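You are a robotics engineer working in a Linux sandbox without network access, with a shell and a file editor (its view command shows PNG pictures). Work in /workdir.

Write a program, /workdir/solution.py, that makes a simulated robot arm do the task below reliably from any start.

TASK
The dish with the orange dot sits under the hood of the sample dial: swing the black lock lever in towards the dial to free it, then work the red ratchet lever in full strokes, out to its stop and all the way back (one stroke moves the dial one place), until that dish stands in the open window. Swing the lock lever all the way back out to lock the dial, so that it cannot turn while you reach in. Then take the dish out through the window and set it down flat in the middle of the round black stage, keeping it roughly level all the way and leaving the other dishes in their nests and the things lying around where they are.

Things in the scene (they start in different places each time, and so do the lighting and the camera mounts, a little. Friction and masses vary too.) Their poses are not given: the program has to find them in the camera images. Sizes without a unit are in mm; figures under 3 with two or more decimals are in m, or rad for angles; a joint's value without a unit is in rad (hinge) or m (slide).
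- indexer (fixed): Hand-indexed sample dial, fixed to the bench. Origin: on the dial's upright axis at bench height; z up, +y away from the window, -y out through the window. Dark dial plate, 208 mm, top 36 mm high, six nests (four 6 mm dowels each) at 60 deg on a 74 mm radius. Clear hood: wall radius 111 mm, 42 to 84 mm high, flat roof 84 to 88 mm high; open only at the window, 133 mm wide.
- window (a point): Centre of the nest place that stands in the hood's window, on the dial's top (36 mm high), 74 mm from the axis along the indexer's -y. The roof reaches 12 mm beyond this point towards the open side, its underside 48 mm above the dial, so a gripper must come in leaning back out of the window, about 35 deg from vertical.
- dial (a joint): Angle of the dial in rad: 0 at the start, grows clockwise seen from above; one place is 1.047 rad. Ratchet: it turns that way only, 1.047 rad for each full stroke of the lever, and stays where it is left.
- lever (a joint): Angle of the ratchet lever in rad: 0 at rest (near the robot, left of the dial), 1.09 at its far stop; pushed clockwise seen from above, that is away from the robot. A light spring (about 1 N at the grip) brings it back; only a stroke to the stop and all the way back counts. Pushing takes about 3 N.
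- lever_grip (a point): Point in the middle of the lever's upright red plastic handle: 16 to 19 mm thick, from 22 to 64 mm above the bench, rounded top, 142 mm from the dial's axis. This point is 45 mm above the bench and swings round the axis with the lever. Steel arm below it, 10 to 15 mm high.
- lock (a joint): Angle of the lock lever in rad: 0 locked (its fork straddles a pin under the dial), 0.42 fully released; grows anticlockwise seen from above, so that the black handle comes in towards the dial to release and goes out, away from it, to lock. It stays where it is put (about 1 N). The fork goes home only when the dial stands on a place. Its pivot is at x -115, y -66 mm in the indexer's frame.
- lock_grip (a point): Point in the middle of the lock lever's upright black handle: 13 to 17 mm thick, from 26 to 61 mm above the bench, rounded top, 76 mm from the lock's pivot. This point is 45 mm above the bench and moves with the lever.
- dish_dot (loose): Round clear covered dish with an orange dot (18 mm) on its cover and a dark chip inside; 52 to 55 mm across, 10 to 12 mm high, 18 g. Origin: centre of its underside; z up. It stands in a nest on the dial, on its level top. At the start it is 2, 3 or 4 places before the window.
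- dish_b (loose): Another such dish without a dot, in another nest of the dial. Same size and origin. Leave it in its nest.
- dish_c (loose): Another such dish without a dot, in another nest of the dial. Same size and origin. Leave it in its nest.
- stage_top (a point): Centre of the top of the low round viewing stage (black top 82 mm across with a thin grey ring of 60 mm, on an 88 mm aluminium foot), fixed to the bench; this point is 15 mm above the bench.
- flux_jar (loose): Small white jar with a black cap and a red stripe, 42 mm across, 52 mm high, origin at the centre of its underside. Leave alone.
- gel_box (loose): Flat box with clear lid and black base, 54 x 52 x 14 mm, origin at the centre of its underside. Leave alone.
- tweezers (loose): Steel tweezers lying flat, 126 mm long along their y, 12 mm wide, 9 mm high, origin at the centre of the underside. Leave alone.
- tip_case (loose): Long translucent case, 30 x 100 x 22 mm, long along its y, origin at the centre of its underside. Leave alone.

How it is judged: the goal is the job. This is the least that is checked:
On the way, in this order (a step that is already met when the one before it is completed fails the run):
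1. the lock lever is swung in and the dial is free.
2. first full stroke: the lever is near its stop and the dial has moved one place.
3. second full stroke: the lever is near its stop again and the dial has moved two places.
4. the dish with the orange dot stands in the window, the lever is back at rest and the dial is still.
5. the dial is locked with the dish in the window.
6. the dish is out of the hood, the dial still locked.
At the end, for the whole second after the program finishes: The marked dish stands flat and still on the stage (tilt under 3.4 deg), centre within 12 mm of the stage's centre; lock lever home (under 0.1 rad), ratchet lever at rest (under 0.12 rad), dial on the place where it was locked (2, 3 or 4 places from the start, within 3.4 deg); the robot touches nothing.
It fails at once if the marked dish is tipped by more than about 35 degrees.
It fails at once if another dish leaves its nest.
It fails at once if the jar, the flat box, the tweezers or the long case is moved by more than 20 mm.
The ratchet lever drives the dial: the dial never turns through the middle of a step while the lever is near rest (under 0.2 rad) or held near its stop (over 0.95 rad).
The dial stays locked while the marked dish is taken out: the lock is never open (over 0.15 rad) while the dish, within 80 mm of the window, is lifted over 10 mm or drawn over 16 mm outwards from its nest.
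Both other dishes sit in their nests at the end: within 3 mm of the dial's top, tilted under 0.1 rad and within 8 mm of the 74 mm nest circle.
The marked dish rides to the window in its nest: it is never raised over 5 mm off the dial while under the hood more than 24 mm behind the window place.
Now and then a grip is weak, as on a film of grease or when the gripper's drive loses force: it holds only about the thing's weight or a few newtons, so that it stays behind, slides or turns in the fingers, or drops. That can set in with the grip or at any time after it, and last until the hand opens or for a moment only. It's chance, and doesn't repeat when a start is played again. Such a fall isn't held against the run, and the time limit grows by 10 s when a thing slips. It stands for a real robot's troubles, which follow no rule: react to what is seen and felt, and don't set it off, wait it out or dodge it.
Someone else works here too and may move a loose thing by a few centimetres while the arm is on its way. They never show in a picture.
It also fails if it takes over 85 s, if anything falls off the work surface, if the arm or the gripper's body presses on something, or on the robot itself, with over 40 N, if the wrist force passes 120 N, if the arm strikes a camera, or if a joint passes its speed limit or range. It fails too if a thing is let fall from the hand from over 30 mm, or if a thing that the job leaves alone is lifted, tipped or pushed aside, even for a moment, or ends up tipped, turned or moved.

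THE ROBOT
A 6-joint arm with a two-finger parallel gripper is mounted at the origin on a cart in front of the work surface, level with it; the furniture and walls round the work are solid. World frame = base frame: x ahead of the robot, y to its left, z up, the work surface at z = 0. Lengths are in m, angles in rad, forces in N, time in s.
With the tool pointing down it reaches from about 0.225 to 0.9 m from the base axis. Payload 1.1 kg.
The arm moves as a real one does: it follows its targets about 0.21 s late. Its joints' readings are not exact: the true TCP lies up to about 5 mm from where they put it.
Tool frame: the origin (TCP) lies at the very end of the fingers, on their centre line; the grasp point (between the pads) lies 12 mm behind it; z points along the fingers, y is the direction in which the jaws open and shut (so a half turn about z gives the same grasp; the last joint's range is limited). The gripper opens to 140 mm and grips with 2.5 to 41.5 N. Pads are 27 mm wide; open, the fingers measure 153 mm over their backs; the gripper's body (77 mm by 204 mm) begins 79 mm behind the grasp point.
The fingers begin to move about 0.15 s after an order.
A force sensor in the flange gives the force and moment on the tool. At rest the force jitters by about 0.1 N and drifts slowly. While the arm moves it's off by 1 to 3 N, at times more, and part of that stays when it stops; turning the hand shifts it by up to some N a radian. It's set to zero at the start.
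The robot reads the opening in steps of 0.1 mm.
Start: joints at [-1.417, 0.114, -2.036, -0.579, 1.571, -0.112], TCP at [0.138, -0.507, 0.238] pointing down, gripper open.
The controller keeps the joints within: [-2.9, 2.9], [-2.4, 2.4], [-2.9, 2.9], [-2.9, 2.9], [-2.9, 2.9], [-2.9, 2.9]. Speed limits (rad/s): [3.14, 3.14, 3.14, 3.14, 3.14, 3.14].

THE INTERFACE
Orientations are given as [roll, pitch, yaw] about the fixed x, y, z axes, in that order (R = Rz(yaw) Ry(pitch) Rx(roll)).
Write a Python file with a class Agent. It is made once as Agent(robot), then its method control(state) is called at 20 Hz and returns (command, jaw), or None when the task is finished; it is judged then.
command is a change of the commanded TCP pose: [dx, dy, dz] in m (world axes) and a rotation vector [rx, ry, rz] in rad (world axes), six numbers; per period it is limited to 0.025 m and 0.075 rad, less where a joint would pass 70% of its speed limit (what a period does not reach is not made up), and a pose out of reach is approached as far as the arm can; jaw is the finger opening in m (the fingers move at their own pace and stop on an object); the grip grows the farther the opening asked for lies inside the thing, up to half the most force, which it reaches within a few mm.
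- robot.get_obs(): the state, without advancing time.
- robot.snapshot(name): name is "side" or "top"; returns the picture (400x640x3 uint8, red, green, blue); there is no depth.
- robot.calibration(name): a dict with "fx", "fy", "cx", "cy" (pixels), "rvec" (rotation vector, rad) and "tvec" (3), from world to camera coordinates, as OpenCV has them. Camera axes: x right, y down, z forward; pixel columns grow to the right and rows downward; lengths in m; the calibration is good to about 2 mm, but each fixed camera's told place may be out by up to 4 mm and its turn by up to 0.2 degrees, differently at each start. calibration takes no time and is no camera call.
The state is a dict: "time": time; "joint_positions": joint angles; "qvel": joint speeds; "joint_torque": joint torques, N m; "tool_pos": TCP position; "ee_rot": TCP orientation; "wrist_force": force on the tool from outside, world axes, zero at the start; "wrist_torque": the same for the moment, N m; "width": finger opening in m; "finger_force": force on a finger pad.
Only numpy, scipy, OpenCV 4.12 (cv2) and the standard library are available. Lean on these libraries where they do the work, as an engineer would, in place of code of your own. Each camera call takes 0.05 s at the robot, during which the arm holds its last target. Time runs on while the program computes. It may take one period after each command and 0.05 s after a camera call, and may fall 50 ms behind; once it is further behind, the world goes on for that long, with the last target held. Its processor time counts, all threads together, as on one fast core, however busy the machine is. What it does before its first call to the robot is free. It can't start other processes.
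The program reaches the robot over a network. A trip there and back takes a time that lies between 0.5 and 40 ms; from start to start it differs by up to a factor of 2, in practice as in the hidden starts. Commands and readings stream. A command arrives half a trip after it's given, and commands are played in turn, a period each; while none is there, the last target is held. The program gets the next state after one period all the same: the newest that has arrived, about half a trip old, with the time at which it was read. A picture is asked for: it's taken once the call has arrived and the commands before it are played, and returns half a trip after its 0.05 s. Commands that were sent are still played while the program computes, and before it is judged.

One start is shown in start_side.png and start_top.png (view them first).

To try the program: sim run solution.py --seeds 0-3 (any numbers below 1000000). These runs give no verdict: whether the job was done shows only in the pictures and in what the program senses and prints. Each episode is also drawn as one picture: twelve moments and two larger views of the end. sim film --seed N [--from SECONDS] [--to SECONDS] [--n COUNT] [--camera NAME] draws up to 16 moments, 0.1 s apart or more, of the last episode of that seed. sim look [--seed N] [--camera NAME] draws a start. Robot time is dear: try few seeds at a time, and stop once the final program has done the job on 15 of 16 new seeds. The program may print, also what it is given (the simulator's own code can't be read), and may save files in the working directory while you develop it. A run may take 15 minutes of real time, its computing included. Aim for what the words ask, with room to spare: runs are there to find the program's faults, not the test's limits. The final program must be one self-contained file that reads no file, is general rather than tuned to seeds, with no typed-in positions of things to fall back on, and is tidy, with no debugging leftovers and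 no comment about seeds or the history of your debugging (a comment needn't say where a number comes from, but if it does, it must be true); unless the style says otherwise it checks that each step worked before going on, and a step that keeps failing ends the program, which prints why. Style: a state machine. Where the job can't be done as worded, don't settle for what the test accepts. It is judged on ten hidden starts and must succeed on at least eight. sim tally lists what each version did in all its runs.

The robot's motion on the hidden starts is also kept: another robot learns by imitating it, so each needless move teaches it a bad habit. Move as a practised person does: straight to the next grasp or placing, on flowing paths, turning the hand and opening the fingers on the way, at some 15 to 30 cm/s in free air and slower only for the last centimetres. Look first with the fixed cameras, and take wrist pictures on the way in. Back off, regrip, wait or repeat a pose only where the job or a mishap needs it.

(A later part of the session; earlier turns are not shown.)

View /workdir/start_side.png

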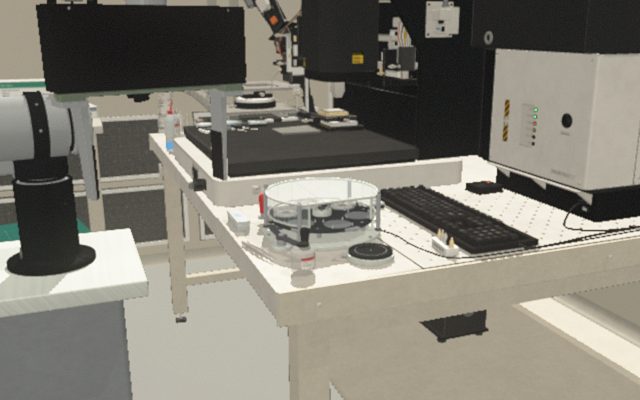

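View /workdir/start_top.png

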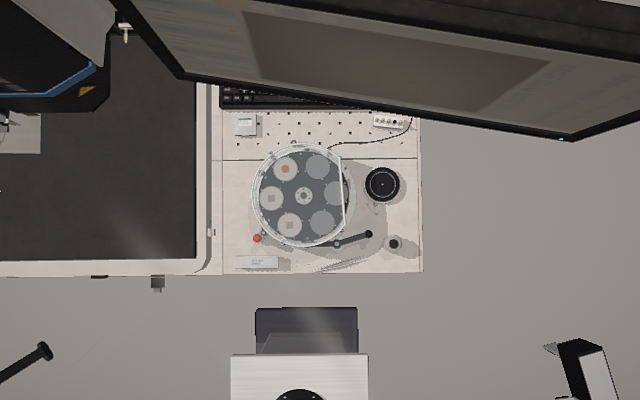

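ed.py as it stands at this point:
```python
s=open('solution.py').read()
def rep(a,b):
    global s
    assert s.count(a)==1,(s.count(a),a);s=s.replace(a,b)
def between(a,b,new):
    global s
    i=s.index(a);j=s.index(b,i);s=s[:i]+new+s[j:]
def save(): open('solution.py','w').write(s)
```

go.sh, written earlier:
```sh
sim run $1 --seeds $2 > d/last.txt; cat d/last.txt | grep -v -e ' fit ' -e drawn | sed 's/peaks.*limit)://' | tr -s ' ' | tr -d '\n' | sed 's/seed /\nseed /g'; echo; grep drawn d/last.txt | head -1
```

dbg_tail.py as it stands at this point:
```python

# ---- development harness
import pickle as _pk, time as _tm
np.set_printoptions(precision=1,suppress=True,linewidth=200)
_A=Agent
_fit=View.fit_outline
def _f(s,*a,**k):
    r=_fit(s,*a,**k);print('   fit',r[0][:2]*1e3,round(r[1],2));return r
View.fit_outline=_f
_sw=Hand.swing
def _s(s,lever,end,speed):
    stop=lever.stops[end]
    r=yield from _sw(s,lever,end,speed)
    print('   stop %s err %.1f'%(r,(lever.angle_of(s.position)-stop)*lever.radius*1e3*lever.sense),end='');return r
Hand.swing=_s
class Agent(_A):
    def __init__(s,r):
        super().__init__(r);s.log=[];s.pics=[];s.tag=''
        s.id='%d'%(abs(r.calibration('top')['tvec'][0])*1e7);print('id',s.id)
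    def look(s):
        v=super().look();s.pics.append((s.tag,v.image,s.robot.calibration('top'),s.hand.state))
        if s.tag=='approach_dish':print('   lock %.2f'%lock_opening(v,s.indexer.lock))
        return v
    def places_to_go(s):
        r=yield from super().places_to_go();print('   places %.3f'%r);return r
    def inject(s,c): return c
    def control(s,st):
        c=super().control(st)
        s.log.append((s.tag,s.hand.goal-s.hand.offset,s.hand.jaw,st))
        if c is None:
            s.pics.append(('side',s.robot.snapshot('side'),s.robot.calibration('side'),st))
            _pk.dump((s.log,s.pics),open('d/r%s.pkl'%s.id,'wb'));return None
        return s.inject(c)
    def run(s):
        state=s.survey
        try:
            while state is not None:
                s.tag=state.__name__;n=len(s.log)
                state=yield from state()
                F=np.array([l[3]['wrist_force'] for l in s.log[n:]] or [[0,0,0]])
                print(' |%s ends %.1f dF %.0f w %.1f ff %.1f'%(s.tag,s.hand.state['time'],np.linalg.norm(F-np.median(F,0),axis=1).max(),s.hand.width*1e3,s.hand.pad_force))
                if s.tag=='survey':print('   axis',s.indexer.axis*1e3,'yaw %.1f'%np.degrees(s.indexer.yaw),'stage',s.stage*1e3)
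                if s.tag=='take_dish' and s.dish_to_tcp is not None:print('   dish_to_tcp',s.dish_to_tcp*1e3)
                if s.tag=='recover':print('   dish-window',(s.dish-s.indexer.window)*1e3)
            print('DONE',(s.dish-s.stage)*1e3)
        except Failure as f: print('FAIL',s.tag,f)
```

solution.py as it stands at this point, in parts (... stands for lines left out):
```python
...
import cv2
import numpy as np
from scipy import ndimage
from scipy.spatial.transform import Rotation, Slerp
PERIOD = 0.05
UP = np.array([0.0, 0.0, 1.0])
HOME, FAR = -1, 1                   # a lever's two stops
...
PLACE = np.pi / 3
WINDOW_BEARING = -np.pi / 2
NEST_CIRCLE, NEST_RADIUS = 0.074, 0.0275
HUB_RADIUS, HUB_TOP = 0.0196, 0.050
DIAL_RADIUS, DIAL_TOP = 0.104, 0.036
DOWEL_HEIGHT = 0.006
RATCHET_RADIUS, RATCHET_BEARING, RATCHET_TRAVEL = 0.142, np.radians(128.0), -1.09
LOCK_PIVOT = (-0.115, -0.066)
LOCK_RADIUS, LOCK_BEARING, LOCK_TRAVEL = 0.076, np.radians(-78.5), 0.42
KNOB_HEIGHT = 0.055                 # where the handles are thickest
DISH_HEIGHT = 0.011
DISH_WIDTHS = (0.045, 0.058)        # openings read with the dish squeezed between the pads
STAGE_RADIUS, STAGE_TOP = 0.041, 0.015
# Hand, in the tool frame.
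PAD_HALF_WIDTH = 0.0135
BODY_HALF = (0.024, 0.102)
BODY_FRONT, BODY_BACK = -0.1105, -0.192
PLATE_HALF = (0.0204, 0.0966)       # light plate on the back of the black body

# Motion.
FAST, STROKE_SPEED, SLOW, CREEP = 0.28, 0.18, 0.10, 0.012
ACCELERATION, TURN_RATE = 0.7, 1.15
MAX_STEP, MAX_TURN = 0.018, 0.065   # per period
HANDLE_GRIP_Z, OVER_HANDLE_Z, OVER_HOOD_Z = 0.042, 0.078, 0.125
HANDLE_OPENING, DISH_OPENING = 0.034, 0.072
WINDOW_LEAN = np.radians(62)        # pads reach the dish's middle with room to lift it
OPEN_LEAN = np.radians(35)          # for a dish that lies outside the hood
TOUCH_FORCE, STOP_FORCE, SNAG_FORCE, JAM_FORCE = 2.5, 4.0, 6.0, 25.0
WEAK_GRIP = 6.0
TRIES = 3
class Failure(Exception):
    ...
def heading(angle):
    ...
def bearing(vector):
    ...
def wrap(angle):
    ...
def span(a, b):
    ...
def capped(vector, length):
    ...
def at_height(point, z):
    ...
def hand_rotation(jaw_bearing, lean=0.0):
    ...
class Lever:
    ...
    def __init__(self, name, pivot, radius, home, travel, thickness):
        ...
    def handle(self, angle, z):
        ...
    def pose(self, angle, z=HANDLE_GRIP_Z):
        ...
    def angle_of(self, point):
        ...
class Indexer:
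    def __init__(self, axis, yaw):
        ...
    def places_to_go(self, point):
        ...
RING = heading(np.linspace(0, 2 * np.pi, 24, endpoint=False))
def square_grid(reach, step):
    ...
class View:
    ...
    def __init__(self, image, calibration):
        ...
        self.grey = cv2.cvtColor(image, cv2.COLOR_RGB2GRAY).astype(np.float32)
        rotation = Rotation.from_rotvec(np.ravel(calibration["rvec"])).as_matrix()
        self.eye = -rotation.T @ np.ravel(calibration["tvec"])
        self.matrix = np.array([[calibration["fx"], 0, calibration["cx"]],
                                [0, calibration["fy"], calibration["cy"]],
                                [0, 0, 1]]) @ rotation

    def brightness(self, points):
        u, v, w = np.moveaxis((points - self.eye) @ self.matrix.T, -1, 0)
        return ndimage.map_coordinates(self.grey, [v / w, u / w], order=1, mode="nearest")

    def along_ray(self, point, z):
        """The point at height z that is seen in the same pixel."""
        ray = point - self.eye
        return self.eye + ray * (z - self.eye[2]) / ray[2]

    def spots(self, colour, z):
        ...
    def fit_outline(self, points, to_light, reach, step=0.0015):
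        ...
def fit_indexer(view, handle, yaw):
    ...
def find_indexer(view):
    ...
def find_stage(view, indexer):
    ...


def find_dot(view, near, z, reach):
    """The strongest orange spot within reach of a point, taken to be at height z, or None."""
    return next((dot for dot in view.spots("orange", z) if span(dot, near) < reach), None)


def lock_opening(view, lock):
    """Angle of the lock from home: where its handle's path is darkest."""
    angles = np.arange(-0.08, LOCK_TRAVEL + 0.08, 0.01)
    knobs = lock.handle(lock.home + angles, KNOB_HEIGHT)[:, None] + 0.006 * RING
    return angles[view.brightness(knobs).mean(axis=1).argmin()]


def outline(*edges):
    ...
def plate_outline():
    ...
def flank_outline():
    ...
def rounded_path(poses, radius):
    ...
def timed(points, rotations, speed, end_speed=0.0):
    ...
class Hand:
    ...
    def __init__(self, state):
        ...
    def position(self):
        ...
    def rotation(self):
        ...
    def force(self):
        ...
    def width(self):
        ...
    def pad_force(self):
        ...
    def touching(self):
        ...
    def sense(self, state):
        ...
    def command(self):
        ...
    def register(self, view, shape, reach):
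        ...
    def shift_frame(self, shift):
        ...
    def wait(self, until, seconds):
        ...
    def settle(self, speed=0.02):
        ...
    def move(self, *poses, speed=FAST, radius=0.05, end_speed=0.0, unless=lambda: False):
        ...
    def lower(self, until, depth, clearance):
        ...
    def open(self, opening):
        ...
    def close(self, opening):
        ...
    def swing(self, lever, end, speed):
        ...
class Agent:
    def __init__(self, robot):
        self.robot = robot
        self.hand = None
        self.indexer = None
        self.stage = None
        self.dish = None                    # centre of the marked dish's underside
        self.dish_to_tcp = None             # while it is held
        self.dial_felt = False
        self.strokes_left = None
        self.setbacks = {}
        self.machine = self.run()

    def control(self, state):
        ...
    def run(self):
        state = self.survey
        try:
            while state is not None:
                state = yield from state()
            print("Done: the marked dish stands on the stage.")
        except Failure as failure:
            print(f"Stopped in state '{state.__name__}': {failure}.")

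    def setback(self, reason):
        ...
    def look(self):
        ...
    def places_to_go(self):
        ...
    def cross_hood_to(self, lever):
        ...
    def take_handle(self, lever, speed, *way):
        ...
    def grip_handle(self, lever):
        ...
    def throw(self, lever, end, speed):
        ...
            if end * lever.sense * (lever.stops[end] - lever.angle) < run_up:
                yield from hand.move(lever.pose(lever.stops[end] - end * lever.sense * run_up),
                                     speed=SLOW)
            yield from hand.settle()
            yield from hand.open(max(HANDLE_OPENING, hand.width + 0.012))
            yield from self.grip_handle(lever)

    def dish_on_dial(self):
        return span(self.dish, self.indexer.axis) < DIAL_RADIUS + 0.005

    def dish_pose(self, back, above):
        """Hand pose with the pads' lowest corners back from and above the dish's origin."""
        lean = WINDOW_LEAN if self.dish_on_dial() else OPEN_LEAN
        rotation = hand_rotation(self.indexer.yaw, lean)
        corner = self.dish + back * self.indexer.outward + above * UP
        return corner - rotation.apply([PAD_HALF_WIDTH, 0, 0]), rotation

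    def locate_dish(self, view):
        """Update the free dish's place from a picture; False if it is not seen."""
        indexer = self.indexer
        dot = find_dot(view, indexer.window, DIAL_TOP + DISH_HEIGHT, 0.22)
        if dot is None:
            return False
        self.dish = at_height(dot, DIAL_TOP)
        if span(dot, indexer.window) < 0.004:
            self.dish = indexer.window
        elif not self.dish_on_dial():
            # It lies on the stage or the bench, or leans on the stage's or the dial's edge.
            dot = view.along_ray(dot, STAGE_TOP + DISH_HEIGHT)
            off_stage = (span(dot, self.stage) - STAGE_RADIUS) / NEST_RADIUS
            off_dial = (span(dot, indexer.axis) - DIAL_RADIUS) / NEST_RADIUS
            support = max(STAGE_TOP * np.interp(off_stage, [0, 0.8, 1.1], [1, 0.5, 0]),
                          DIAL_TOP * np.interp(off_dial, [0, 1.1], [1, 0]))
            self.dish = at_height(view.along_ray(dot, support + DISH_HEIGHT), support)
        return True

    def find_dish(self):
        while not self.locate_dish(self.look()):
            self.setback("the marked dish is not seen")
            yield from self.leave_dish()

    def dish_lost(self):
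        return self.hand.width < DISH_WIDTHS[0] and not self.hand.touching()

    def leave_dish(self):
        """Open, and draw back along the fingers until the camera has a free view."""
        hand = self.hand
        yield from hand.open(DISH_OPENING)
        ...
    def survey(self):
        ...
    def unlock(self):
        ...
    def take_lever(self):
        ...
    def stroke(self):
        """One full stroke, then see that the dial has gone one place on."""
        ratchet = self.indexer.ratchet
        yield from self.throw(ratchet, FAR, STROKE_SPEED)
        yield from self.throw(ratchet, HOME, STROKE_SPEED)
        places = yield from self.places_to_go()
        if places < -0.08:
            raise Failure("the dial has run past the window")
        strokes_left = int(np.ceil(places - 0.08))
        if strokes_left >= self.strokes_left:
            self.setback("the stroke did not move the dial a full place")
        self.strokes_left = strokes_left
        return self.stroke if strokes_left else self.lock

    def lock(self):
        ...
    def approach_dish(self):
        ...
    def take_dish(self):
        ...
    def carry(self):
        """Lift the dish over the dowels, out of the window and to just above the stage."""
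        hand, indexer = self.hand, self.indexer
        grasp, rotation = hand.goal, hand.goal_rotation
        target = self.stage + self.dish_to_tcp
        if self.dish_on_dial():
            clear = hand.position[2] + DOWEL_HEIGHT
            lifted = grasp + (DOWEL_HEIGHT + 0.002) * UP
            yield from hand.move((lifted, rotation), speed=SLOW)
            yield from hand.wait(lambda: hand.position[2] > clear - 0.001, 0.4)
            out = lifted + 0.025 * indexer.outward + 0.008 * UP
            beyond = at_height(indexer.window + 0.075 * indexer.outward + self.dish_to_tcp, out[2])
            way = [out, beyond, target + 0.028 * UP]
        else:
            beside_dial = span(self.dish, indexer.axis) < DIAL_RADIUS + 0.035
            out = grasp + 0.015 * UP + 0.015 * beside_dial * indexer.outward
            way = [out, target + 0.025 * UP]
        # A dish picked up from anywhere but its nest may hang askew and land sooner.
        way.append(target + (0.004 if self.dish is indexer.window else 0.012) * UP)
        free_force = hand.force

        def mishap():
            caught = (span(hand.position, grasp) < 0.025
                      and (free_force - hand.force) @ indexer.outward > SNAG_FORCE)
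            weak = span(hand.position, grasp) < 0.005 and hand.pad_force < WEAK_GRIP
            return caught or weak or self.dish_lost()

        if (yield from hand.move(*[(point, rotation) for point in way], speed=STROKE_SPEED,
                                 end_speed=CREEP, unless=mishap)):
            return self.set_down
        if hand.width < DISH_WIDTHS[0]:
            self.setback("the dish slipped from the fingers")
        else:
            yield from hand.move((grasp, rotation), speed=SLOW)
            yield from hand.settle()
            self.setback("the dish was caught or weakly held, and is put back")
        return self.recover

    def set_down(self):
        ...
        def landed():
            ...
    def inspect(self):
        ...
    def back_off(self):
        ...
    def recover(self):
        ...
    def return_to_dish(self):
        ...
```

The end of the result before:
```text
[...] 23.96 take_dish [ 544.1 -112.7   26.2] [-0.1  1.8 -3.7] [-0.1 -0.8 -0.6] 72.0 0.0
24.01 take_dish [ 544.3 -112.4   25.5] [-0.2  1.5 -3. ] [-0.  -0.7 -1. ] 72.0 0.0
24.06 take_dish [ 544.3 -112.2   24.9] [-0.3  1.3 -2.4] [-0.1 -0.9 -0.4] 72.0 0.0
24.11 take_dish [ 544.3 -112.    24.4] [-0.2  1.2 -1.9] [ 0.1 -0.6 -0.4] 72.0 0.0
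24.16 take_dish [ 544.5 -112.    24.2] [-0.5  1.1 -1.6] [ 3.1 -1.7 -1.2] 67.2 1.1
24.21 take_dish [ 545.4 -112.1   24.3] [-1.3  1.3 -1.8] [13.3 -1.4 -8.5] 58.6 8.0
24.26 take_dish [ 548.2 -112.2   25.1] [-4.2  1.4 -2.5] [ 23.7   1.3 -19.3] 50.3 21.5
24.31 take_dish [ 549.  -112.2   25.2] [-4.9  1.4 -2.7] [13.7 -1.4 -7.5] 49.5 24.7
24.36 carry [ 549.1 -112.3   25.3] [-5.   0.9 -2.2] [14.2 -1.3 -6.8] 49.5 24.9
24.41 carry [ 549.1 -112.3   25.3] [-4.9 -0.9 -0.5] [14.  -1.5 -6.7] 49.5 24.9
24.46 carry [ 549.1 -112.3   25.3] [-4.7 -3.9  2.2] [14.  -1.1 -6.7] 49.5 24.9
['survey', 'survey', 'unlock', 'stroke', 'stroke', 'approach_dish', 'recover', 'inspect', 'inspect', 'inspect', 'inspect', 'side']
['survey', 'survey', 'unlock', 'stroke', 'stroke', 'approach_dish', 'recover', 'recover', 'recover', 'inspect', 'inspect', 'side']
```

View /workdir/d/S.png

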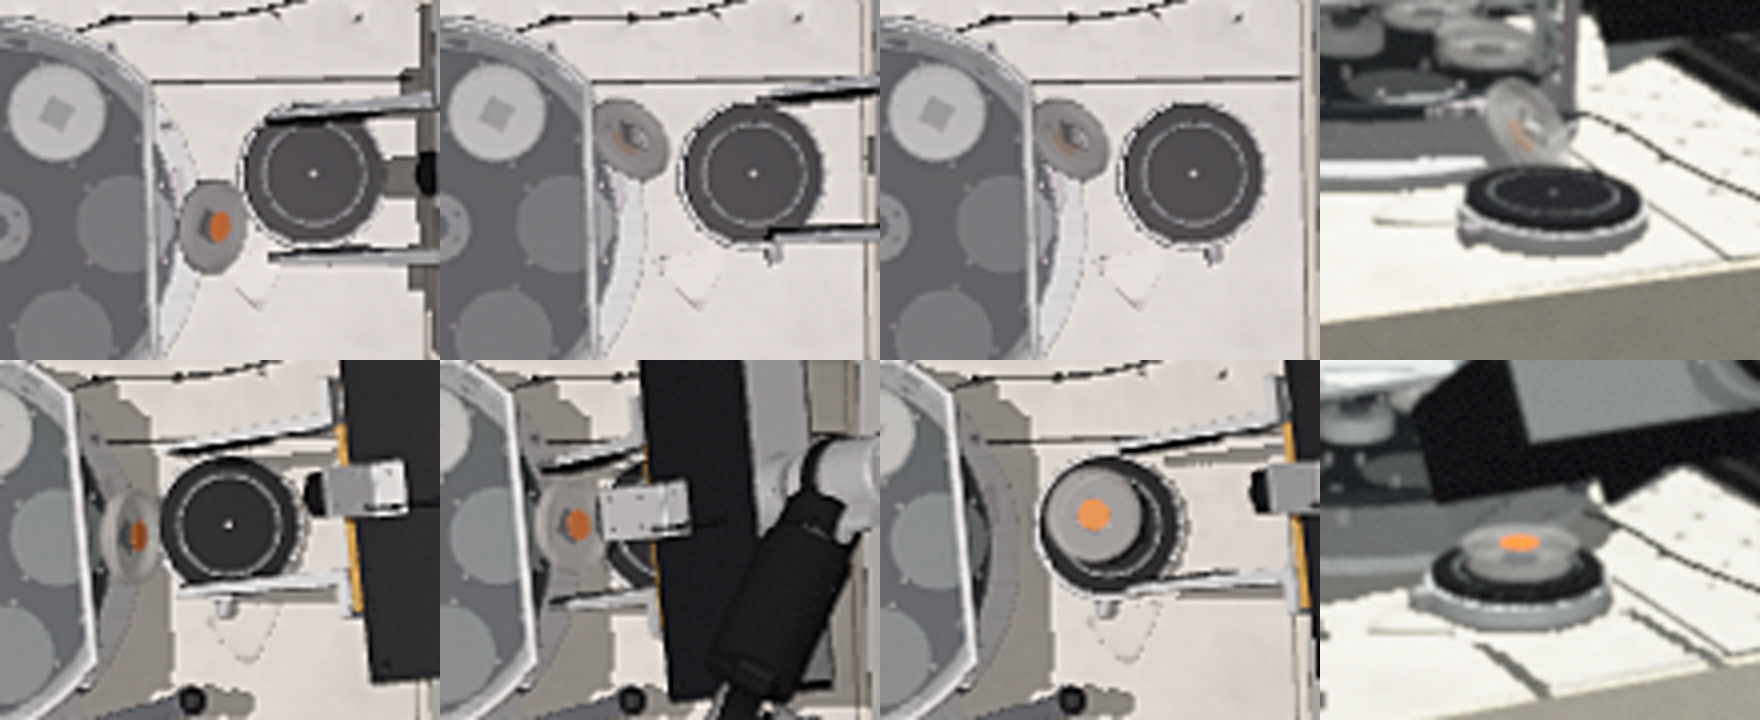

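```bash
cd /workdir; python3 - <<'E'
from ed import *
rep('''    def brightness(self, points):
        u, v, w = np.moveaxis((points - self.eye) @ self.matrix.T, -1, 0)
        return ndimage.map_coordinates(self.grey, [v / w, u / w], order=1, mode="nearest")
''','''    def sample(self, channel, points):
        u, v, w = np.moveaxis((points - self.eye) @ self.matrix.T, -1, 0)
        return ndimage.map_coordinates(channel, [v / w, u / w], order=1, mode="nearest")

    def brightness(self, points):
        return self.sample(self.grey, points)
''')
rep("def lock_opening(",'''def dot_tilt(view, dot, direction):
    """Tilt of the round dot towards a direction, from its foreshortening; 0 if slight."""
    warmth = view.image[..., 0].astype(np.float32) - view.image[..., 2]
    line = np.linspace(-0.014, 0.014, 57)[:, None]
    chords = [view.sample(warmth, dot + line * way) for way in (direction, np.cross(UP, direction))]
    along, across = (np.sum(chord > (chord.min() + chord.max()) / 2) for chord in chords)
    return np.arccos(along / across) if along < 0.87 * across else 0.0


def lock_opening(''')
between("    def dish_pose(","    def find_dish(",'''    def dish_pose(self, back, above):
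        """Hand pose with the pads' lowest corners back from and above the dish's origin."""
        lean = WINDOW_LEAN if self.dish_on_dial() or self.dish_tilt else OPEN_LEAN
        rotation = hand_rotation(self.indexer.yaw, lean)
        corner = self.dish + back * self.indexer.outward + above * UP
        return corner - rotation.apply([PAD_HALF_WIDTH, 0, 0]), rotation

    def locate_dish(self, view):
        """Update the free dish's place and tilt from a picture; False if it is not seen."""
        indexer = self.indexer
        dot = find_dot(view, indexer.window, DIAL_TOP + DISH_HEIGHT, 0.22)
        if dot is None:
            return False
        self.dish_in_nest = span(dot, indexer.window) < 0.004
        self.dish = indexer.window if self.dish_in_nest else at_height(dot, DIAL_TOP)
        self.dish_on_dial = span(dot, indexer.axis) < DIAL_RADIUS + 0.005
        self.dish_tilt = 0.0
        if self.dish_on_dial:
            return True
        dot = view.along_ray(dot, STAGE_TOP + DISH_HEIGHT)
        if span(dot, indexer.axis) < DIAL_RADIUS + 0.036:
            self.dish_tilt = dot_tilt(view, dot, indexer.outward)
        if self.dish_tilt:                  # it has slid off the dial and leans on it
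            height = NEST_RADIUS * np.sin(self.dish_tilt)
        else:                               # on the stage, on its edge, or on the bench
            overhang = (span(dot, self.stage) - STAGE_RADIUS) / NEST_RADIUS
            height = STAGE_TOP * np.interp(overhang, [0, 0.8, 1.1], [1, 0.5, 0])
        to_dot = DISH_HEIGHT * (np.sin(self.dish_tilt) * indexer.outward
                                + np.cos(self.dish_tilt) * UP)
        self.dish = view.along_ray(dot, height + to_dot[2]) - to_dot
        return True

''')
between("    def dish_on_dial(","    def dish_pose(","")
import ed
ed.s=ed.s.replace("dish_on_dial()","dish_on_dial")
rep("        self.dish_to_tcp = None ","        self.dish_tilt = 0.0                # of its top, away from the dial\n        self.dish_on_dial = self.dish_in_nest = True\n        self.dish_to_tcp = None ")
between("        target = self.stage + self.dish_to_tcp","        free_force =",'''        levelling = Rotation.from_rotvec(-self.dish_tilt * heading(indexer.yaw))
        target, level = self.stage + levelling.apply(self.dish_to_tcp), levelling * rotation
        if self.dish_on_dial:
            clear = hand.position[2] + DOWEL_HEIGHT
            lifted = grasp + (DOWEL_HEIGHT + 0.002) * UP
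            yield from hand.move((lifted, rotation), speed=SLOW)
            yield from hand.wait(lambda: hand.position[2] > clear - 0.001, 0.4)
            out = lifted + 0.025 * indexer.outward + 0.008 * UP
            beyond = at_height(indexer.window + 0.075 * indexer.outward + self.dish_to_tcp, out[2])
            way = [(out, rotation), (beyond, rotation)]
        else:
            height = max(grasp[2], target[2]) + 0.028
            way = [(at_height(grasp + 0.005 * indexer.outward, height), rotation)]
        # A dish picked up from anywhere but its nest may hang askew and land sooner.
        margin = 0.004 if self.dish_in_nest else 0.010
        way += [(target + 0.028 * UP, level), (target + margin * UP, level)]
''')
rep('''hand.move(*[(point, rotation) for point in way], speed=STROKE_SPEED,
                                 end_speed=CREEP, unless=mishap)):''','''hand.move(*way, speed=MEDIUM if self.dish_on_dial else SLOW, radius=0.022,
                                 end_speed=CREEP, unless=mishap)):''')
ed.s=ed.s.replace("STROKE_SPEED","MEDIUM")
save()
E
sed -i "s/print('   dish-window',/print('   tilt %.0f'%np.degrees(s.dish_tilt),'dish-window',/" dbg_tail.py
cat solution.py dbg_tail.py inj_tail.py > inj.py; sh go.sh inj.py 2-3 | sed -E '/seed 5/!s/printed.*approach_dish/ /'
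```

```text

seed 2: ran (29.51 s, 0.05 s of it while the program computed) {'wrist_N': 18.78, 'joint_speed': 0.45}   ends 19.2 dF 7 w 72.0 ff 0.0 |take_dish ends 20.9 dF 7 w 49.5 ff 20.8 dish_to_tcp [-0.3 5.6 13.1] 22.0 s: the dish slipped from the fingers; trying again. |carry ends 22.0 dF 2 w 42.9 ff 0.0 |recover ends 22.5 dF 2 w 71.9 ff 0.0 tilt 57 dish-window [ 0.3 -37.3 -12.9] |return_to_dish ends 22.8 dF 1 w 72.0 ff 0.0 |take_dish ends 23.9 dF 14 w 49.4 ff 21.5 dish_to_tcp [-0.3 4.4 14.3] |carry ends 25.3 dF 8 w 49.2 ff 20.8 |set_down ends 28.1 dF 12 w 72.0 ff 0.0 |inspect ends 28.2 dF 0 w 72.0 ff 0.0 DONE [2. 4.1 0. ]
seed 3: ran (31.58 s, 0.07 s of it while the program computed) {'wrist_N': 18.77, 'joint_speed': 0.46}   ends 19.0 dF 8 w 72.0 ff 0.0 |take_dish ends 20.7 dF 7 w 49.5 ff 20.8 dish_to_tcp [-0.1 5.6 13.2] 22.0 s: the dish slipped from the fingers; trying again. |carry ends 22.0 dF 2 w 42.9 ff 0.0 |recover ends 22.5 dF 2 w 71.9 ff 0.0 tilt 43 dish-window [ -3.5 -48.2 -17.1] |return_to_dish ends 22.9 dF 1 w 72.0 ff 0.0 24.1 s: the fingers did not close on the dish; trying again. |take_dish ends 24.1 dF 5 w 40.2 ff 3.9 dish_to_tcp [-0.1 5.6 13.2] |back_off ends 25.1 dF 5 w 72.0 ff 0.0 |recover ends 25.3 dF 0 w 72.0 ff 0.0 tilt 44 dish-window [ -6.6 -48.5 -17. ] |return_to_dish ends 25.6 dF 1 w 72.0 ff 0.0 |take_dish ends 26.7 dF 2 w 48.5 ff 20.6 dish_to_tcp [-0.1 5.4 12.9] |carry ends 27.9 dF 2 w 48.5 ff 20.6 |set_down ends 30.2 dF 11 w 72.0 ff 0.0 |inspect ends 30.2 dF 0 w 72.0 ff 0.0 DONE [ 0.7 -2.7 0. ]2 run
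seed 2 drawn, picture: /workdir/pics/film_33_2.png
```

```bash
cd /workdir; python3 - <<'E'
from ed import *
rep("        corner = self.dish + back * self.indexer.outward + above * UP\n","        deeper = 0.007 * np.sin(self.dish_tilt)         # keeps a leaning dish well on the pads\n        corner = self.dish + back * self.indexer.outward + (above - deeper) * UP\n")
rep('''print("Done: the marked dish stands on the stage.")''','''print(f"Done: the marked dish is {1000 * span(self.dish, self.stage):.1f} mm "
                  "from the middle of the stage.")''')
save()
E
sed -n '/^class Agent/,$p' solution.py; awk 'length>100' solution.py; python3 -m pyflakes solution.py 2>&1 | head
```

```bash
cd /workdir; sh go.sh solution.py 100-107
```

```text
class Agent:
    def __init__(self, robot):
        self.robot = robot
        self.hand = None
        self.indexer = None
        self.stage = None
        self.dish = None                    # centre of the marked dish's underside
        self.dish_tilt = 0.0                # of its top, away from the dial
        self.dish_on_dial = self.dish_in_nest = True
        self.dish_to_tcp = None             # while it is held
        self.dial_felt = False
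        self.strokes_left = None
        self.setbacks = {}
        self.machine = self.run()

    def control(self, state):
        if self.hand is None:
            self.hand = Hand(state)
        self.hand.sense(state)
        try:
            next(self.machine)
        except StopIteration:
            return None
        return self.hand.command()

    def run(self):
        state = self.survey
        try:
            while state is not None:
                state = yield from state()
            print(f"Done: the marked dish is {1000 * span(self.dish, self.stage):.1f} mm "
                  "from the middle of the stage.")
        except Failure as failure:
            print(f"Stopped in state '{state.__name__}': {failure}.")

    def setback(self, reason):
        """Count a failed step, and give up when the same one keeps failing."""
        self.setbacks[reason] = self.setbacks.get(reason, 0) + 1
        if self.setbacks[reason] > TRIES:
            raise Failure(f"{reason}, {TRIES + 1} times")
        print(f"{self.hand.state['time']:.1f} s: {reason}; trying again.")

    def look(self):
        image = self.robot.snapshot("top")
        self.hand.sense(self.robot.get_obs())
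        return View(image, self.robot.calibration("top"))

    # Steps that several states share.

    def places_to_go(self):
        """How far the marked dish is from the window, as seen now."""
        while True:
            dot = find_dot(self.look(), self.indexer.axis, DIAL_TOP + DISH_HEIGHT, DIAL_RADIUS)
            if dot is not None:
                return self.indexer.places_to_go(dot)
            self.setback("the orange dot is not seen on the dial")
            yield

    def cross_hood_to(self, lever):
        """Let go, pass over the hood and take hold of a lever's handle."""
        hand = self.hand
        yield from hand.open(HANDLE_OPENING)
        yield from self.take_handle(lever, FAST,
                                    (at_height(hand.goal, OVER_HOOD_Z), hand.goal_rotation),
                                    lever.pose(lever.angle, OVER_HOOD_Z))

    def take_handle(self, lever, speed, *way):
        """Come down round a handle by the given way and grip it."""
        hand = self.hand
        while not (yield from hand.move(*way, lever.pose(lever.angle), speed=speed,
                                        radius=0.045, unless=hand.touching)):
            self.setback(f"something is in the way of the {lever.name}")
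            yield from hand.move((at_height(hand.goal, OVER_HOOD_Z), hand.goal_rotation))
            yield from hand.settle()
            hand.register(self.look(), plate_outline(), 0.015)
            way, speed = [lever.pose(lever.angle, OVER_HOOD_Z - 0.005)], SLOW
        yield from self.grip_handle(lever)

    def grip_handle(self, lever):
        """Hold a handle lightly, so that it can slide a little between the pads."""
        hand = self.hand
        squeeze = 0.0012
        while True:
            yield from hand.close(lever.thickness - squeeze)
            if (yield from hand.wait(hand.touching, 0.2)) and hand.width < lever.thickness + 0.004:
                return
            self.setback(f"the handle of the {lever.name} is not between the fingers")
            yield from hand.open(HANDLE_OPENING)
            squeeze += 0.002

    def throw(self, lever, end, speed):
        """Bring the held lever to a stop, gripping it afresh if the stop is not felt."""
        hand = self.hand
        run_up = 0.003 / lever.radius       # within the ratchet's free play
        while not (yield from hand.swing(lever, end, speed)):
            self.setback(f"the {lever.name} did not reach its stop")
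            if end * lever.sense * (lever.stops[end] - lever.angle) < run_up:
                yield from hand.move(lever.pose(lever.stops[end] - end * lever.sense * run_up),
                                     speed=SLOW)
            yield from hand.settle()
            yield from hand.open(max(HANDLE_OPENING, hand.width + 0.012))
            yield from self.grip_handle(lever)

    def dish_pose(self, back, above):
        """Hand pose with the pads' lowest corners back from and above the dish's origin."""
        lean = WINDOW_LEAN if self.dish_on_dial or self.dish_tilt else OPEN_LEAN
        rotation = hand_rotation(self.indexer.yaw, lean)
        deeper = 0.007 * np.sin(self.dish_tilt)         # keeps a leaning dish well on the pads
        corner = self.dish + back * self.indexer.outward + (above - deeper) * UP
        return corner - rotation.apply([PAD_HALF_WIDTH, 0, 0]), rotation

    def locate_dish(self, view):
        """Update the free dish's place and tilt from a picture; False if it is not seen."""
        indexer = self.indexer
        dot = find_dot(view, indexer.window, DIAL_TOP + DISH_HEIGHT, 0.22)
        if dot is None:
            return False
        self.dish_in_nest = span(dot, indexer.window) < 0.004
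        self.dish = indexer.window if self.dish_in_nest else at_height(dot, DIAL_TOP)
        self.dish_on_dial = span(dot, indexer.axis) < DIAL_RADIUS + 0.005
        self.dish_tilt = 0.0
        if self.dish_on_dial:
            return True
        dot = view.along_ray(dot, STAGE_TOP + DISH_HEIGHT)
        if span(dot, indexer.axis) < DIAL_RADIUS + 0.036:
            self.dish_tilt = dot_tilt(view, dot, indexer.outward)
        if self.dish_tilt:                  # it has slid off the dial and leans on it
            height = NEST_RADIUS * np.sin(self.dish_tilt)
        else:                               # on the stage, on its edge, or on the bench
            overhang = (span(dot, self.stage) - STAGE_RADIUS) / NEST_RADIUS
            height = STAGE_TOP * np.interp(overhang, [0, 0.8, 1.1], [1, 0.5, 0])
        to_dot = DISH_HEIGHT * (np.sin(self.dish_tilt) * indexer.outward
                                + np.cos(self.dish_tilt) * UP)
        self.dish = view.along_ray(dot, height + to_dot[2]) - to_dot
        return True

    def find_dish(self):
        while not self.locate_dish(self.look()):
            self.setback("the marked dish is not seen")
            yield from self.leave_dish()

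    def dish_lost(self):
        return self.hand.width < DISH_WIDTHS[0] and not self.hand.touching()

    def leave_dish(self):
        """Open, and draw back along the fingers until the camera has a free view."""
        hand = self.hand
        yield from hand.open(DISH_OPENING)
        away = hand.goal + hand.goal_rotation.apply([0, 0, -0.04])
        yield from hand.move((away, hand_rotation(self.indexer.yaw, WINDOW_LEAN)))
        yield from hand.settle(0.05)

    # States.

    def survey(self):
        """Find the indexer, the stage and the marked dish."""
        view = self.look()
        self.indexer = find_indexer(view)
        self.stage = find_stage(view, self.indexer) if self.indexer else None
        if self.stage is None:
            self.setback("the stage is not seen" if self.indexer else "the indexer is not seen")
            yield
            return self.survey
        self.strokes_left = round((yield from self.places_to_go()))
        return self.unlock

    def unlock(self):
        """Swing the lock lever in, finding the hand in the picture just above it."""
        hand, lock = self.hand, self.indexer.lock
        hand.jaw = HANDLE_OPENING
        yield from hand.move(lock.pose(lock.home, OVER_HANDLE_Z + 0.025),
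                             lock.pose(lock.home, OVER_HANDLE_Z))
        yield from hand.settle(0.05)
        while not hand.register(self.look(), plate_outline(), 0.015):
            self.setback("the hand is not seen above the lock")
            yield
        yield from self.take_handle(lock, SLOW, lock.pose(lock.home, OVER_HANDLE_Z - 0.008))
        yield from self.throw(lock, FAR, SLOW)
        return self.take_lever

    def take_lever(self):
        yield from self.cross_hood_to(self.indexer.ratchet)
        return self.stroke

    def stroke(self):
        """One full stroke, then see that the dial has gone one place on."""
        ratchet = self.indexer.ratchet
        yield from self.throw(ratchet, FAR, MEDIUM)
        yield from self.throw(ratchet, HOME, MEDIUM)
        places = yield from self.places_to_go()
        if places < -0.08:
            raise Failure("the dial has run past the window")
        strokes_left = int(np.ceil(places - 0.08))
        if strokes_left >= self.strokes_left:
            self.setback("the stroke did not move the dial a full place")
        self.strokes_left = strokes_left
        return self.stroke if strokes_left else self.lock

    def lock(self):
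        yield from self.cross_hood_to(self.indexer.lock)
        yield from self.throw(self.indexer.lock, HOME, SLOW)
        return self.approach_dish

    def approach_dish(self):
        """Lean back before the window, and check lock, dish and hand in one picture."""
        hand, lock = self.hand, self.indexer.lock
        self.dish = self.indexer.window
        yield from hand.open(HANDLE_OPENING)
        rise = (at_height(hand.goal, OVER_HANDLE_Z + 0.015), hand.goal_rotation)
        for _ in hand.move(rise, self.dish_pose(0.075, 0.035), self.dish_pose(0.040, 0.020),
                           radius=0.025):
            if hand.position[2] > OVER_HANDLE_Z - 0.005:
                hand.jaw = DISH_OPENING
            yield
        hand.jaw = DISH_OPENING
        yield from hand.settle()
        while True:
            view = self.look()
            lock.angle = lock.home + lock_opening(view, lock)
            if lock.angle > lock.home + 0.08:
                self.setback("the lock lever is not seen at home")
                return self.lock
            if not self.locate_dish(view):
                self.setback("the marked dish is not seen")
            elif not hand.register(view, flank_outline(), 0.006):
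                self.setback("the hand is not seen before the window")
            else:
                return self.take_dish
            yield

    def take_dish(self):
        """Reach round the dish, feel for what it stands on, and grip just above that."""
        hand = self.hand
        arrived = yield from hand.move(self.dish_pose(0.010, 0.009), self.dish_pose(0.0, 0.003),
                                       speed=SLOW, end_speed=CREEP, unless=hand.touching)
        grasp = self.dish_pose(0.0, 0.0)[0]
        if not arrived and span(hand.position, grasp) < 0.015:
            # The support is higher than reckoned: go the rest of the way just above it.
            yield from hand.move((at_height(grasp, hand.goal[2] + 0.002), hand.goal_rotation),
                                 speed=SLOW)
            yield from hand.wait(lambda: not hand.touching(), 0.4)
        felt = yield from hand.lower(hand.touching, 0.003 if self.dial_felt else 0.016, 0.0012)
        if felt and not self.dial_felt and abs(grasp[2] - hand.position[2]) < 0.008:
            hand.shift_frame((grasp[2] - hand.position[2]) * UP)
            self.dial_felt = True
        if not self.dial_felt:
            self.setback("the dial is not felt beside the dish")
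            return self.back_off
        yield from hand.wait(lambda: not hand.touching(), 0.1)
        yield from hand.close(DISH_WIDTHS[0] - 0.005)
        if not DISH_WIDTHS[0] < hand.width < DISH_WIDTHS[1]:
            self.setback("the fingers did not close on the dish")
            return self.back_off
        reach = hand.position - self.dish
        across = hand.goal_rotation.apply([0, 1, 0])        # the jaws centre the dish this way
        self.dish_to_tcp = reach - (reach @ across) * across
        return self.carry

    def carry(self):
        """Lift the dish over the dowels, out of the window and to just above the stage."""
        hand, indexer = self.hand, self.indexer
        grasp, rotation = hand.goal, hand.goal_rotation
        levelling = Rotation.from_rotvec(-self.dish_tilt * heading(indexer.yaw))
        target, level = self.stage + levelling.apply(self.dish_to_tcp), levelling * rotation
        if self.dish_on_dial:
            clear = hand.position[2] + DOWEL_HEIGHT
            lifted = grasp + (DOWEL_HEIGHT + 0.002) * UP
            yield from hand.move((lifted, rotation), speed=SLOW)
            yield from hand.wait(lambda: hand.position[2] > clear - 0.001, 0.4)
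            out = lifted + 0.025 * indexer.outward + 0.008 * UP
            beyond = at_height(indexer.window + 0.075 * indexer.outward + self.dish_to_tcp, out[2])
            way = [(out, rotation), (beyond, rotation)]
        else:
            height = max(grasp[2], target[2]) + 0.028
            way = [(at_height(grasp + 0.005 * indexer.outward, height), rotation)]
        # A dish picked up from anywhere but its nest may hang askew and land sooner.
        margin = 0.004 if self.dish_in_nest else 0.010
        way += [(target + 0.028 * UP, level), (target + margin * UP, level)]
        free_force = hand.force

        def mishap():
            caught = (span(hand.position, grasp) < 0.025
                      and (free_force - hand.force) @ indexer.outward > SNAG_FORCE)
            weak = span(hand.position, grasp) < 0.005 and hand.pad_force < WEAK_GRIP
            return caught or weak or self.dish_lost()

        if (yield from hand.move(*way, speed=MEDIUM if self.dish_on_dial else SLOW, radius=0.022,
                                 end_speed=CREEP, unless=mishap)):
            return self.set_down
        if hand.width < DISH_WIDTHS[0]:
            self.setback("the dish slipped from the fingers")
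        else:
            yield from hand.move((grasp, rotation), speed=SLOW)
            yield from hand.settle()
            self.setback("the dish was caught or weakly held, and is put back")
        return self.recover

    def set_down(self):
        """Lower the dish until the stage is felt, and let go."""
        hand = self.hand
        loads = []

        def landed():
            loads.append(hand.force[2])
            return len(loads) > 3 and loads[-1] - np.median(loads[-10:]) > TOUCH_FORCE

        if not (yield from hand.lower(landed, 0.035, 0.0006)):
            raise Failure("the stage is not felt under the dish")
        yield from self.leave_dish()
        return self.inspect

    def inspect(self):
        """See that the dish stands in the middle of the stage."""
        yield from self.find_dish()
        if span(self.dish, self.stage) < 0.007:
            return None
        self.setback("the dish is not in the middle of the stage")
        return self.return_to_dish

    def back_off(self):
        yield from self.leave_dish()
        return self.recover

    def recover(self):
        """After a slip or a missed grasp: open the fingers and see where the dish is."""
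        yield from self.hand.open(DISH_OPENING)
        yield from self.hand.settle()
        yield from self.find_dish()
        if span(self.dish, self.stage) < 0.007:
            yield from self.leave_dish()
            return self.inspect
        return self.return_to_dish

    def return_to_dish(self):
        """Line up with the dish again, unless the fingers still point at it in the window."""
        hand = self.hand
        if not self.dish_on_dial:
            yield from hand.move(self.dish_pose(0.020, 0.030), end_speed=SLOW / 2)
            return self.take_dish
        away = hand.goal - self.dish_pose(0.0, 0.0)[0]
        if abs(away @ heading(self.indexer.yaw)) > 0.004 or np.linalg.norm(away) > 0.07:
            yield from hand.move(self.dish_pose(0.060, 0.022), self.dish_pose(0.040, 0.020),
                                 end_speed=SLOW / 2)
        return self.take_dish
```

```text

seed 100: ran (31.61 s) {'wrist_N': 17.19, 'joint_speed': 0.39} printed: Done: the marked dish is 1.2 mm from the middle of the stage.
seed 101: ran (31.71 s, 0.05 s of it while the program computed) {'wrist_N': 19.33, 'joint_speed': 0.42} printed: Done: the marked dish is 1.1 mm from the middle of the stage.
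seed 102: ran (31.66 s, 0.05 s of it while the program computed) {'wrist_N': 19.43, 'joint_speed': 0.42} printed: Done: the marked dish is 1.2 mm from the middle of the stage.
seed 103: ran (28.21 s) {'wrist_N': 18.06, 'joint_speed': 0.42} printed: Done: the marked dish is 0.6 mm from the middle of the stage.
seed 104: ran (28.37 s, 0.05 s of it while the program computed) {'wrist_N': 18.5, 'joint_speed': 0.41} printed: Done: the marked dish is 0.7 mm from the middle of the stage.
seed 105: ran (25.26 s, 0.05 s of it while the program computed) {'wrist_N': 19.4, 'joint_speed': 0.41} printed: Done: the marked dish is 1.3 mm from the middle of the stage.
seed 106: ran (28.46 s, 0.05 s of it while the program computed) {'wrist_N': 19.31, 'joint_speed': 0.42} printed: Done: the marked dish is 0.5 mm from the middle of the stage.
seed 107: ran (31.52 s) {'wrist_N': 19.12, 'joint_speed': 0.42} printed: Done: the marked dish is 1.3 mm from the middle of the stage.8 run
seed 100 drawn, picture: /workdir/pics/film_41_100.png
```

```bash
cd /workdir; sh go.sh solution.py 108-115; cat > ends.py <<'E'
import cv2,glob,numpy as np,sys,os
T=[]
for s in range(int(sys.argv[1]),int(sys.argv[1])+16):
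    im=cv2.imread(max(glob.glob(f'pics/film_*_{s}.png'),key=os.path.getmtime))
    t=cv2.resize(im[795:1015,195:455],None,fx=1.9,fy=1.9,interpolation=cv2.INTER_CUBIC);cv2.putText(t,str(s),(5,20),0,.7,(0,255,255),2);T.append(t)
cv2.imwrite('d/S.png',np.vstack([np.hstack(T[i:i+4]) for i in range(0,16,4)]))
E
python3 ends.py 100; sim tally
```

View /workdir/d/S.png

```text

seed 108: ran (25.32 s, 0.06 s of it while the program computed) {'wrist_N': 19.24, 'joint_speed': 0.4} printed: Done: the marked dish is 1.7 mm from the middle of the stage.
seed 109: ran (28.26 s, 0.1 s of it while the program computed) {'wrist_N': 17.28, 'joint_speed': 0.4} printed: Done: the marked dish is 1.1 mm from the middle of the stage.
seed 110: ran (25.05 s, 0.09 s of it while the program computed) {'wrist_N': 17.79, 'joint_speed': 0.41} printed: Done: the marked dish is 0.7 mm from the middle of the stage.
seed 111: ran (25.0 s, 0.09 s of it while the program computed) {'wrist_N': 19.24, 'joint_speed': 0.41} printed: Done: the marked dish is 0.7 mm from the middle of the stage.
seed 112: ran (31.62 s) {'wrist_N': 17.26, 'joint_speed': 0.39} printed: Done: the marked dish is 1.0 mm from the middle of the stage.
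seed 113: ran (25.26 s) {'wrist_N': 17.26, 'joint_speed': 0.4} printed: Done: the marked dish is 1.3 mm from the middle of the stage.
seed 114: ran (24.94 s, 0.08 s of it while the program computed) {'wrist_N': 17.88, 'joint_speed': 0.42} printed: Done: the marked dish is 1.0 mm from the middle of the stage.
seed 115: ran (28.13 s, 0.07 s of it while the program computed) {'wrist_N': 19.09, 'joint_speed': 0.4} printed: Done: the marked dish is 1.1 mm from the middle of the stage.8 run
seed 108 drawn, picture: /workdir/pics/film_49_108.png
version 1, grab.py: 8 runs, on seeds 0-7; peak wrist force 0 N, highest fall 0 mm, largest shift of a thing to be left alone 0 mm
version 2, probe.py: 1 runs, on seeds 0; peak wrist force 23 N, highest fall 0 mm, largest shift of a thing to be left alone 0 mm
version 3, dbg.py: 2 runs, on seeds 0-1; peak wrist force 23 N, highest fall 0 mm, largest shift of a thing to be left alone 0 mm
version 4, dbg.py: 8 runs, on seeds 2-9; peak wrist force 21 N, highest fall 0 mm, largest shift of a thing to be left alone 0 mm
version 5, inj.py: 6 runs, on seeds 0-5; peak wrist force 29 N, highest fall 19 mm, largest shift of a thing to be left alone 0 mm
version 6, inj.py: 6 runs, on seeds 0-5; peak wrist force 24 N, highest fall 19 mm, largest shift of a thing to be left alone 0 mm
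version 7, inj.py: 2 runs, on seeds 2-3; peak wrist force 19 N, highest fall 11 mm, largest shift of a thing to be left alone 0 mm
version 8, solution.py as it stands: 16 runs, on seeds 100-115; peak wrist force 19 N, highest fall 0 mm, largest shift of a thing to be left alone 0 mm
```

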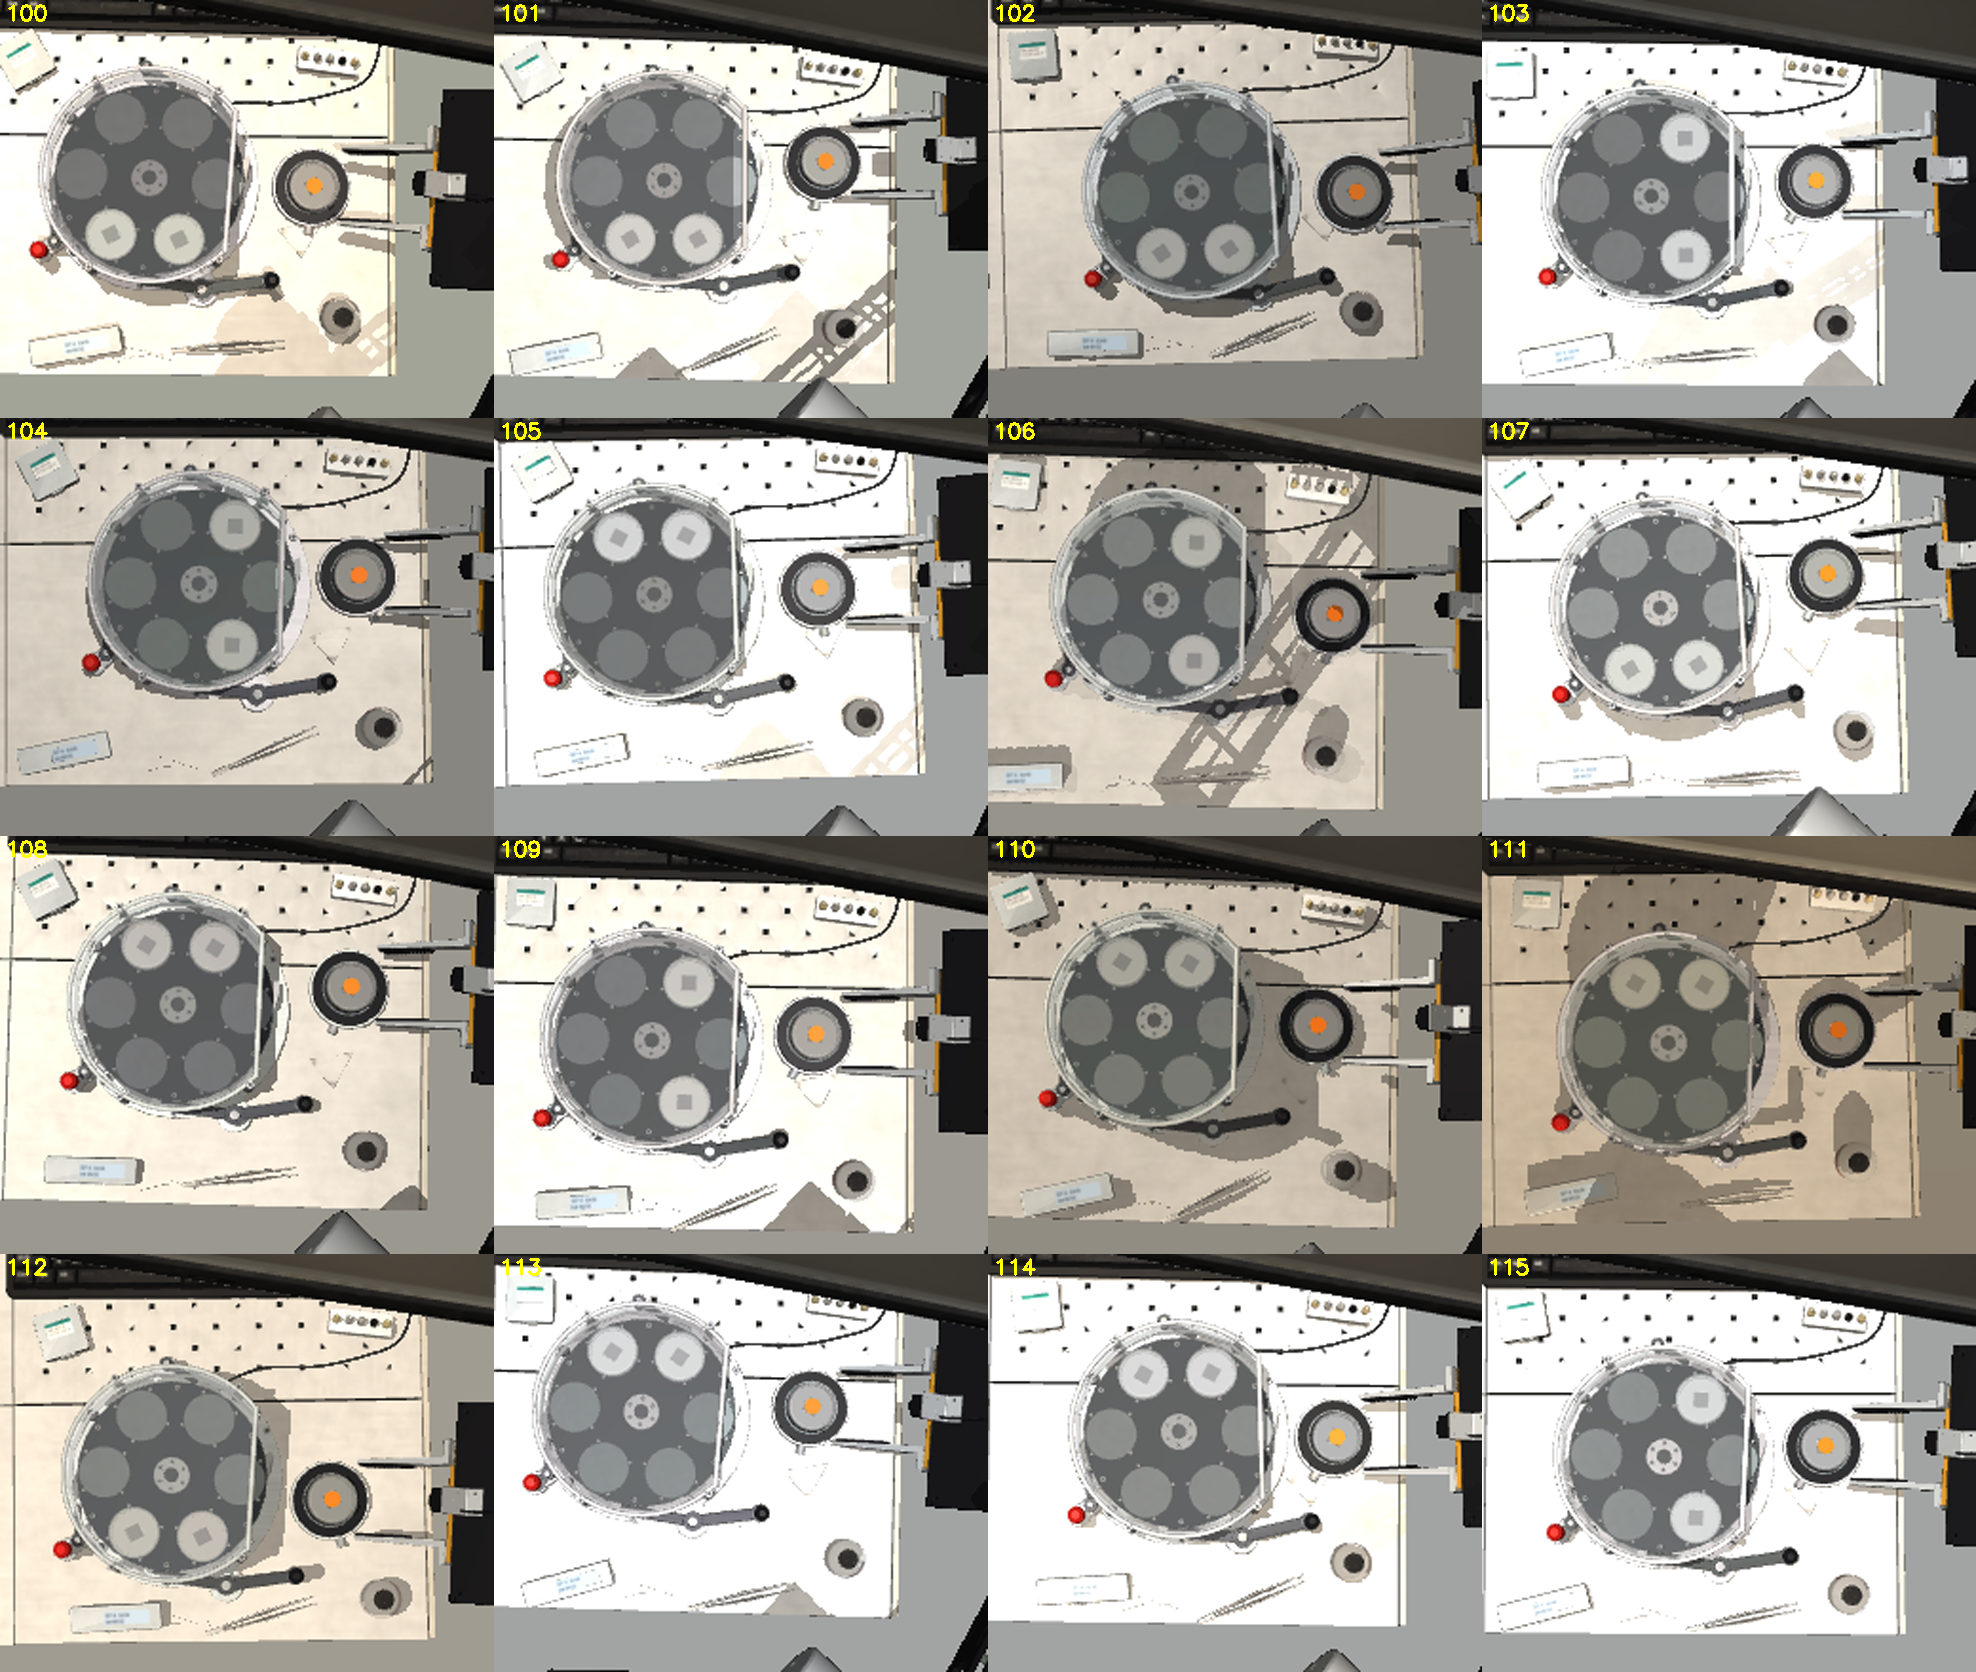

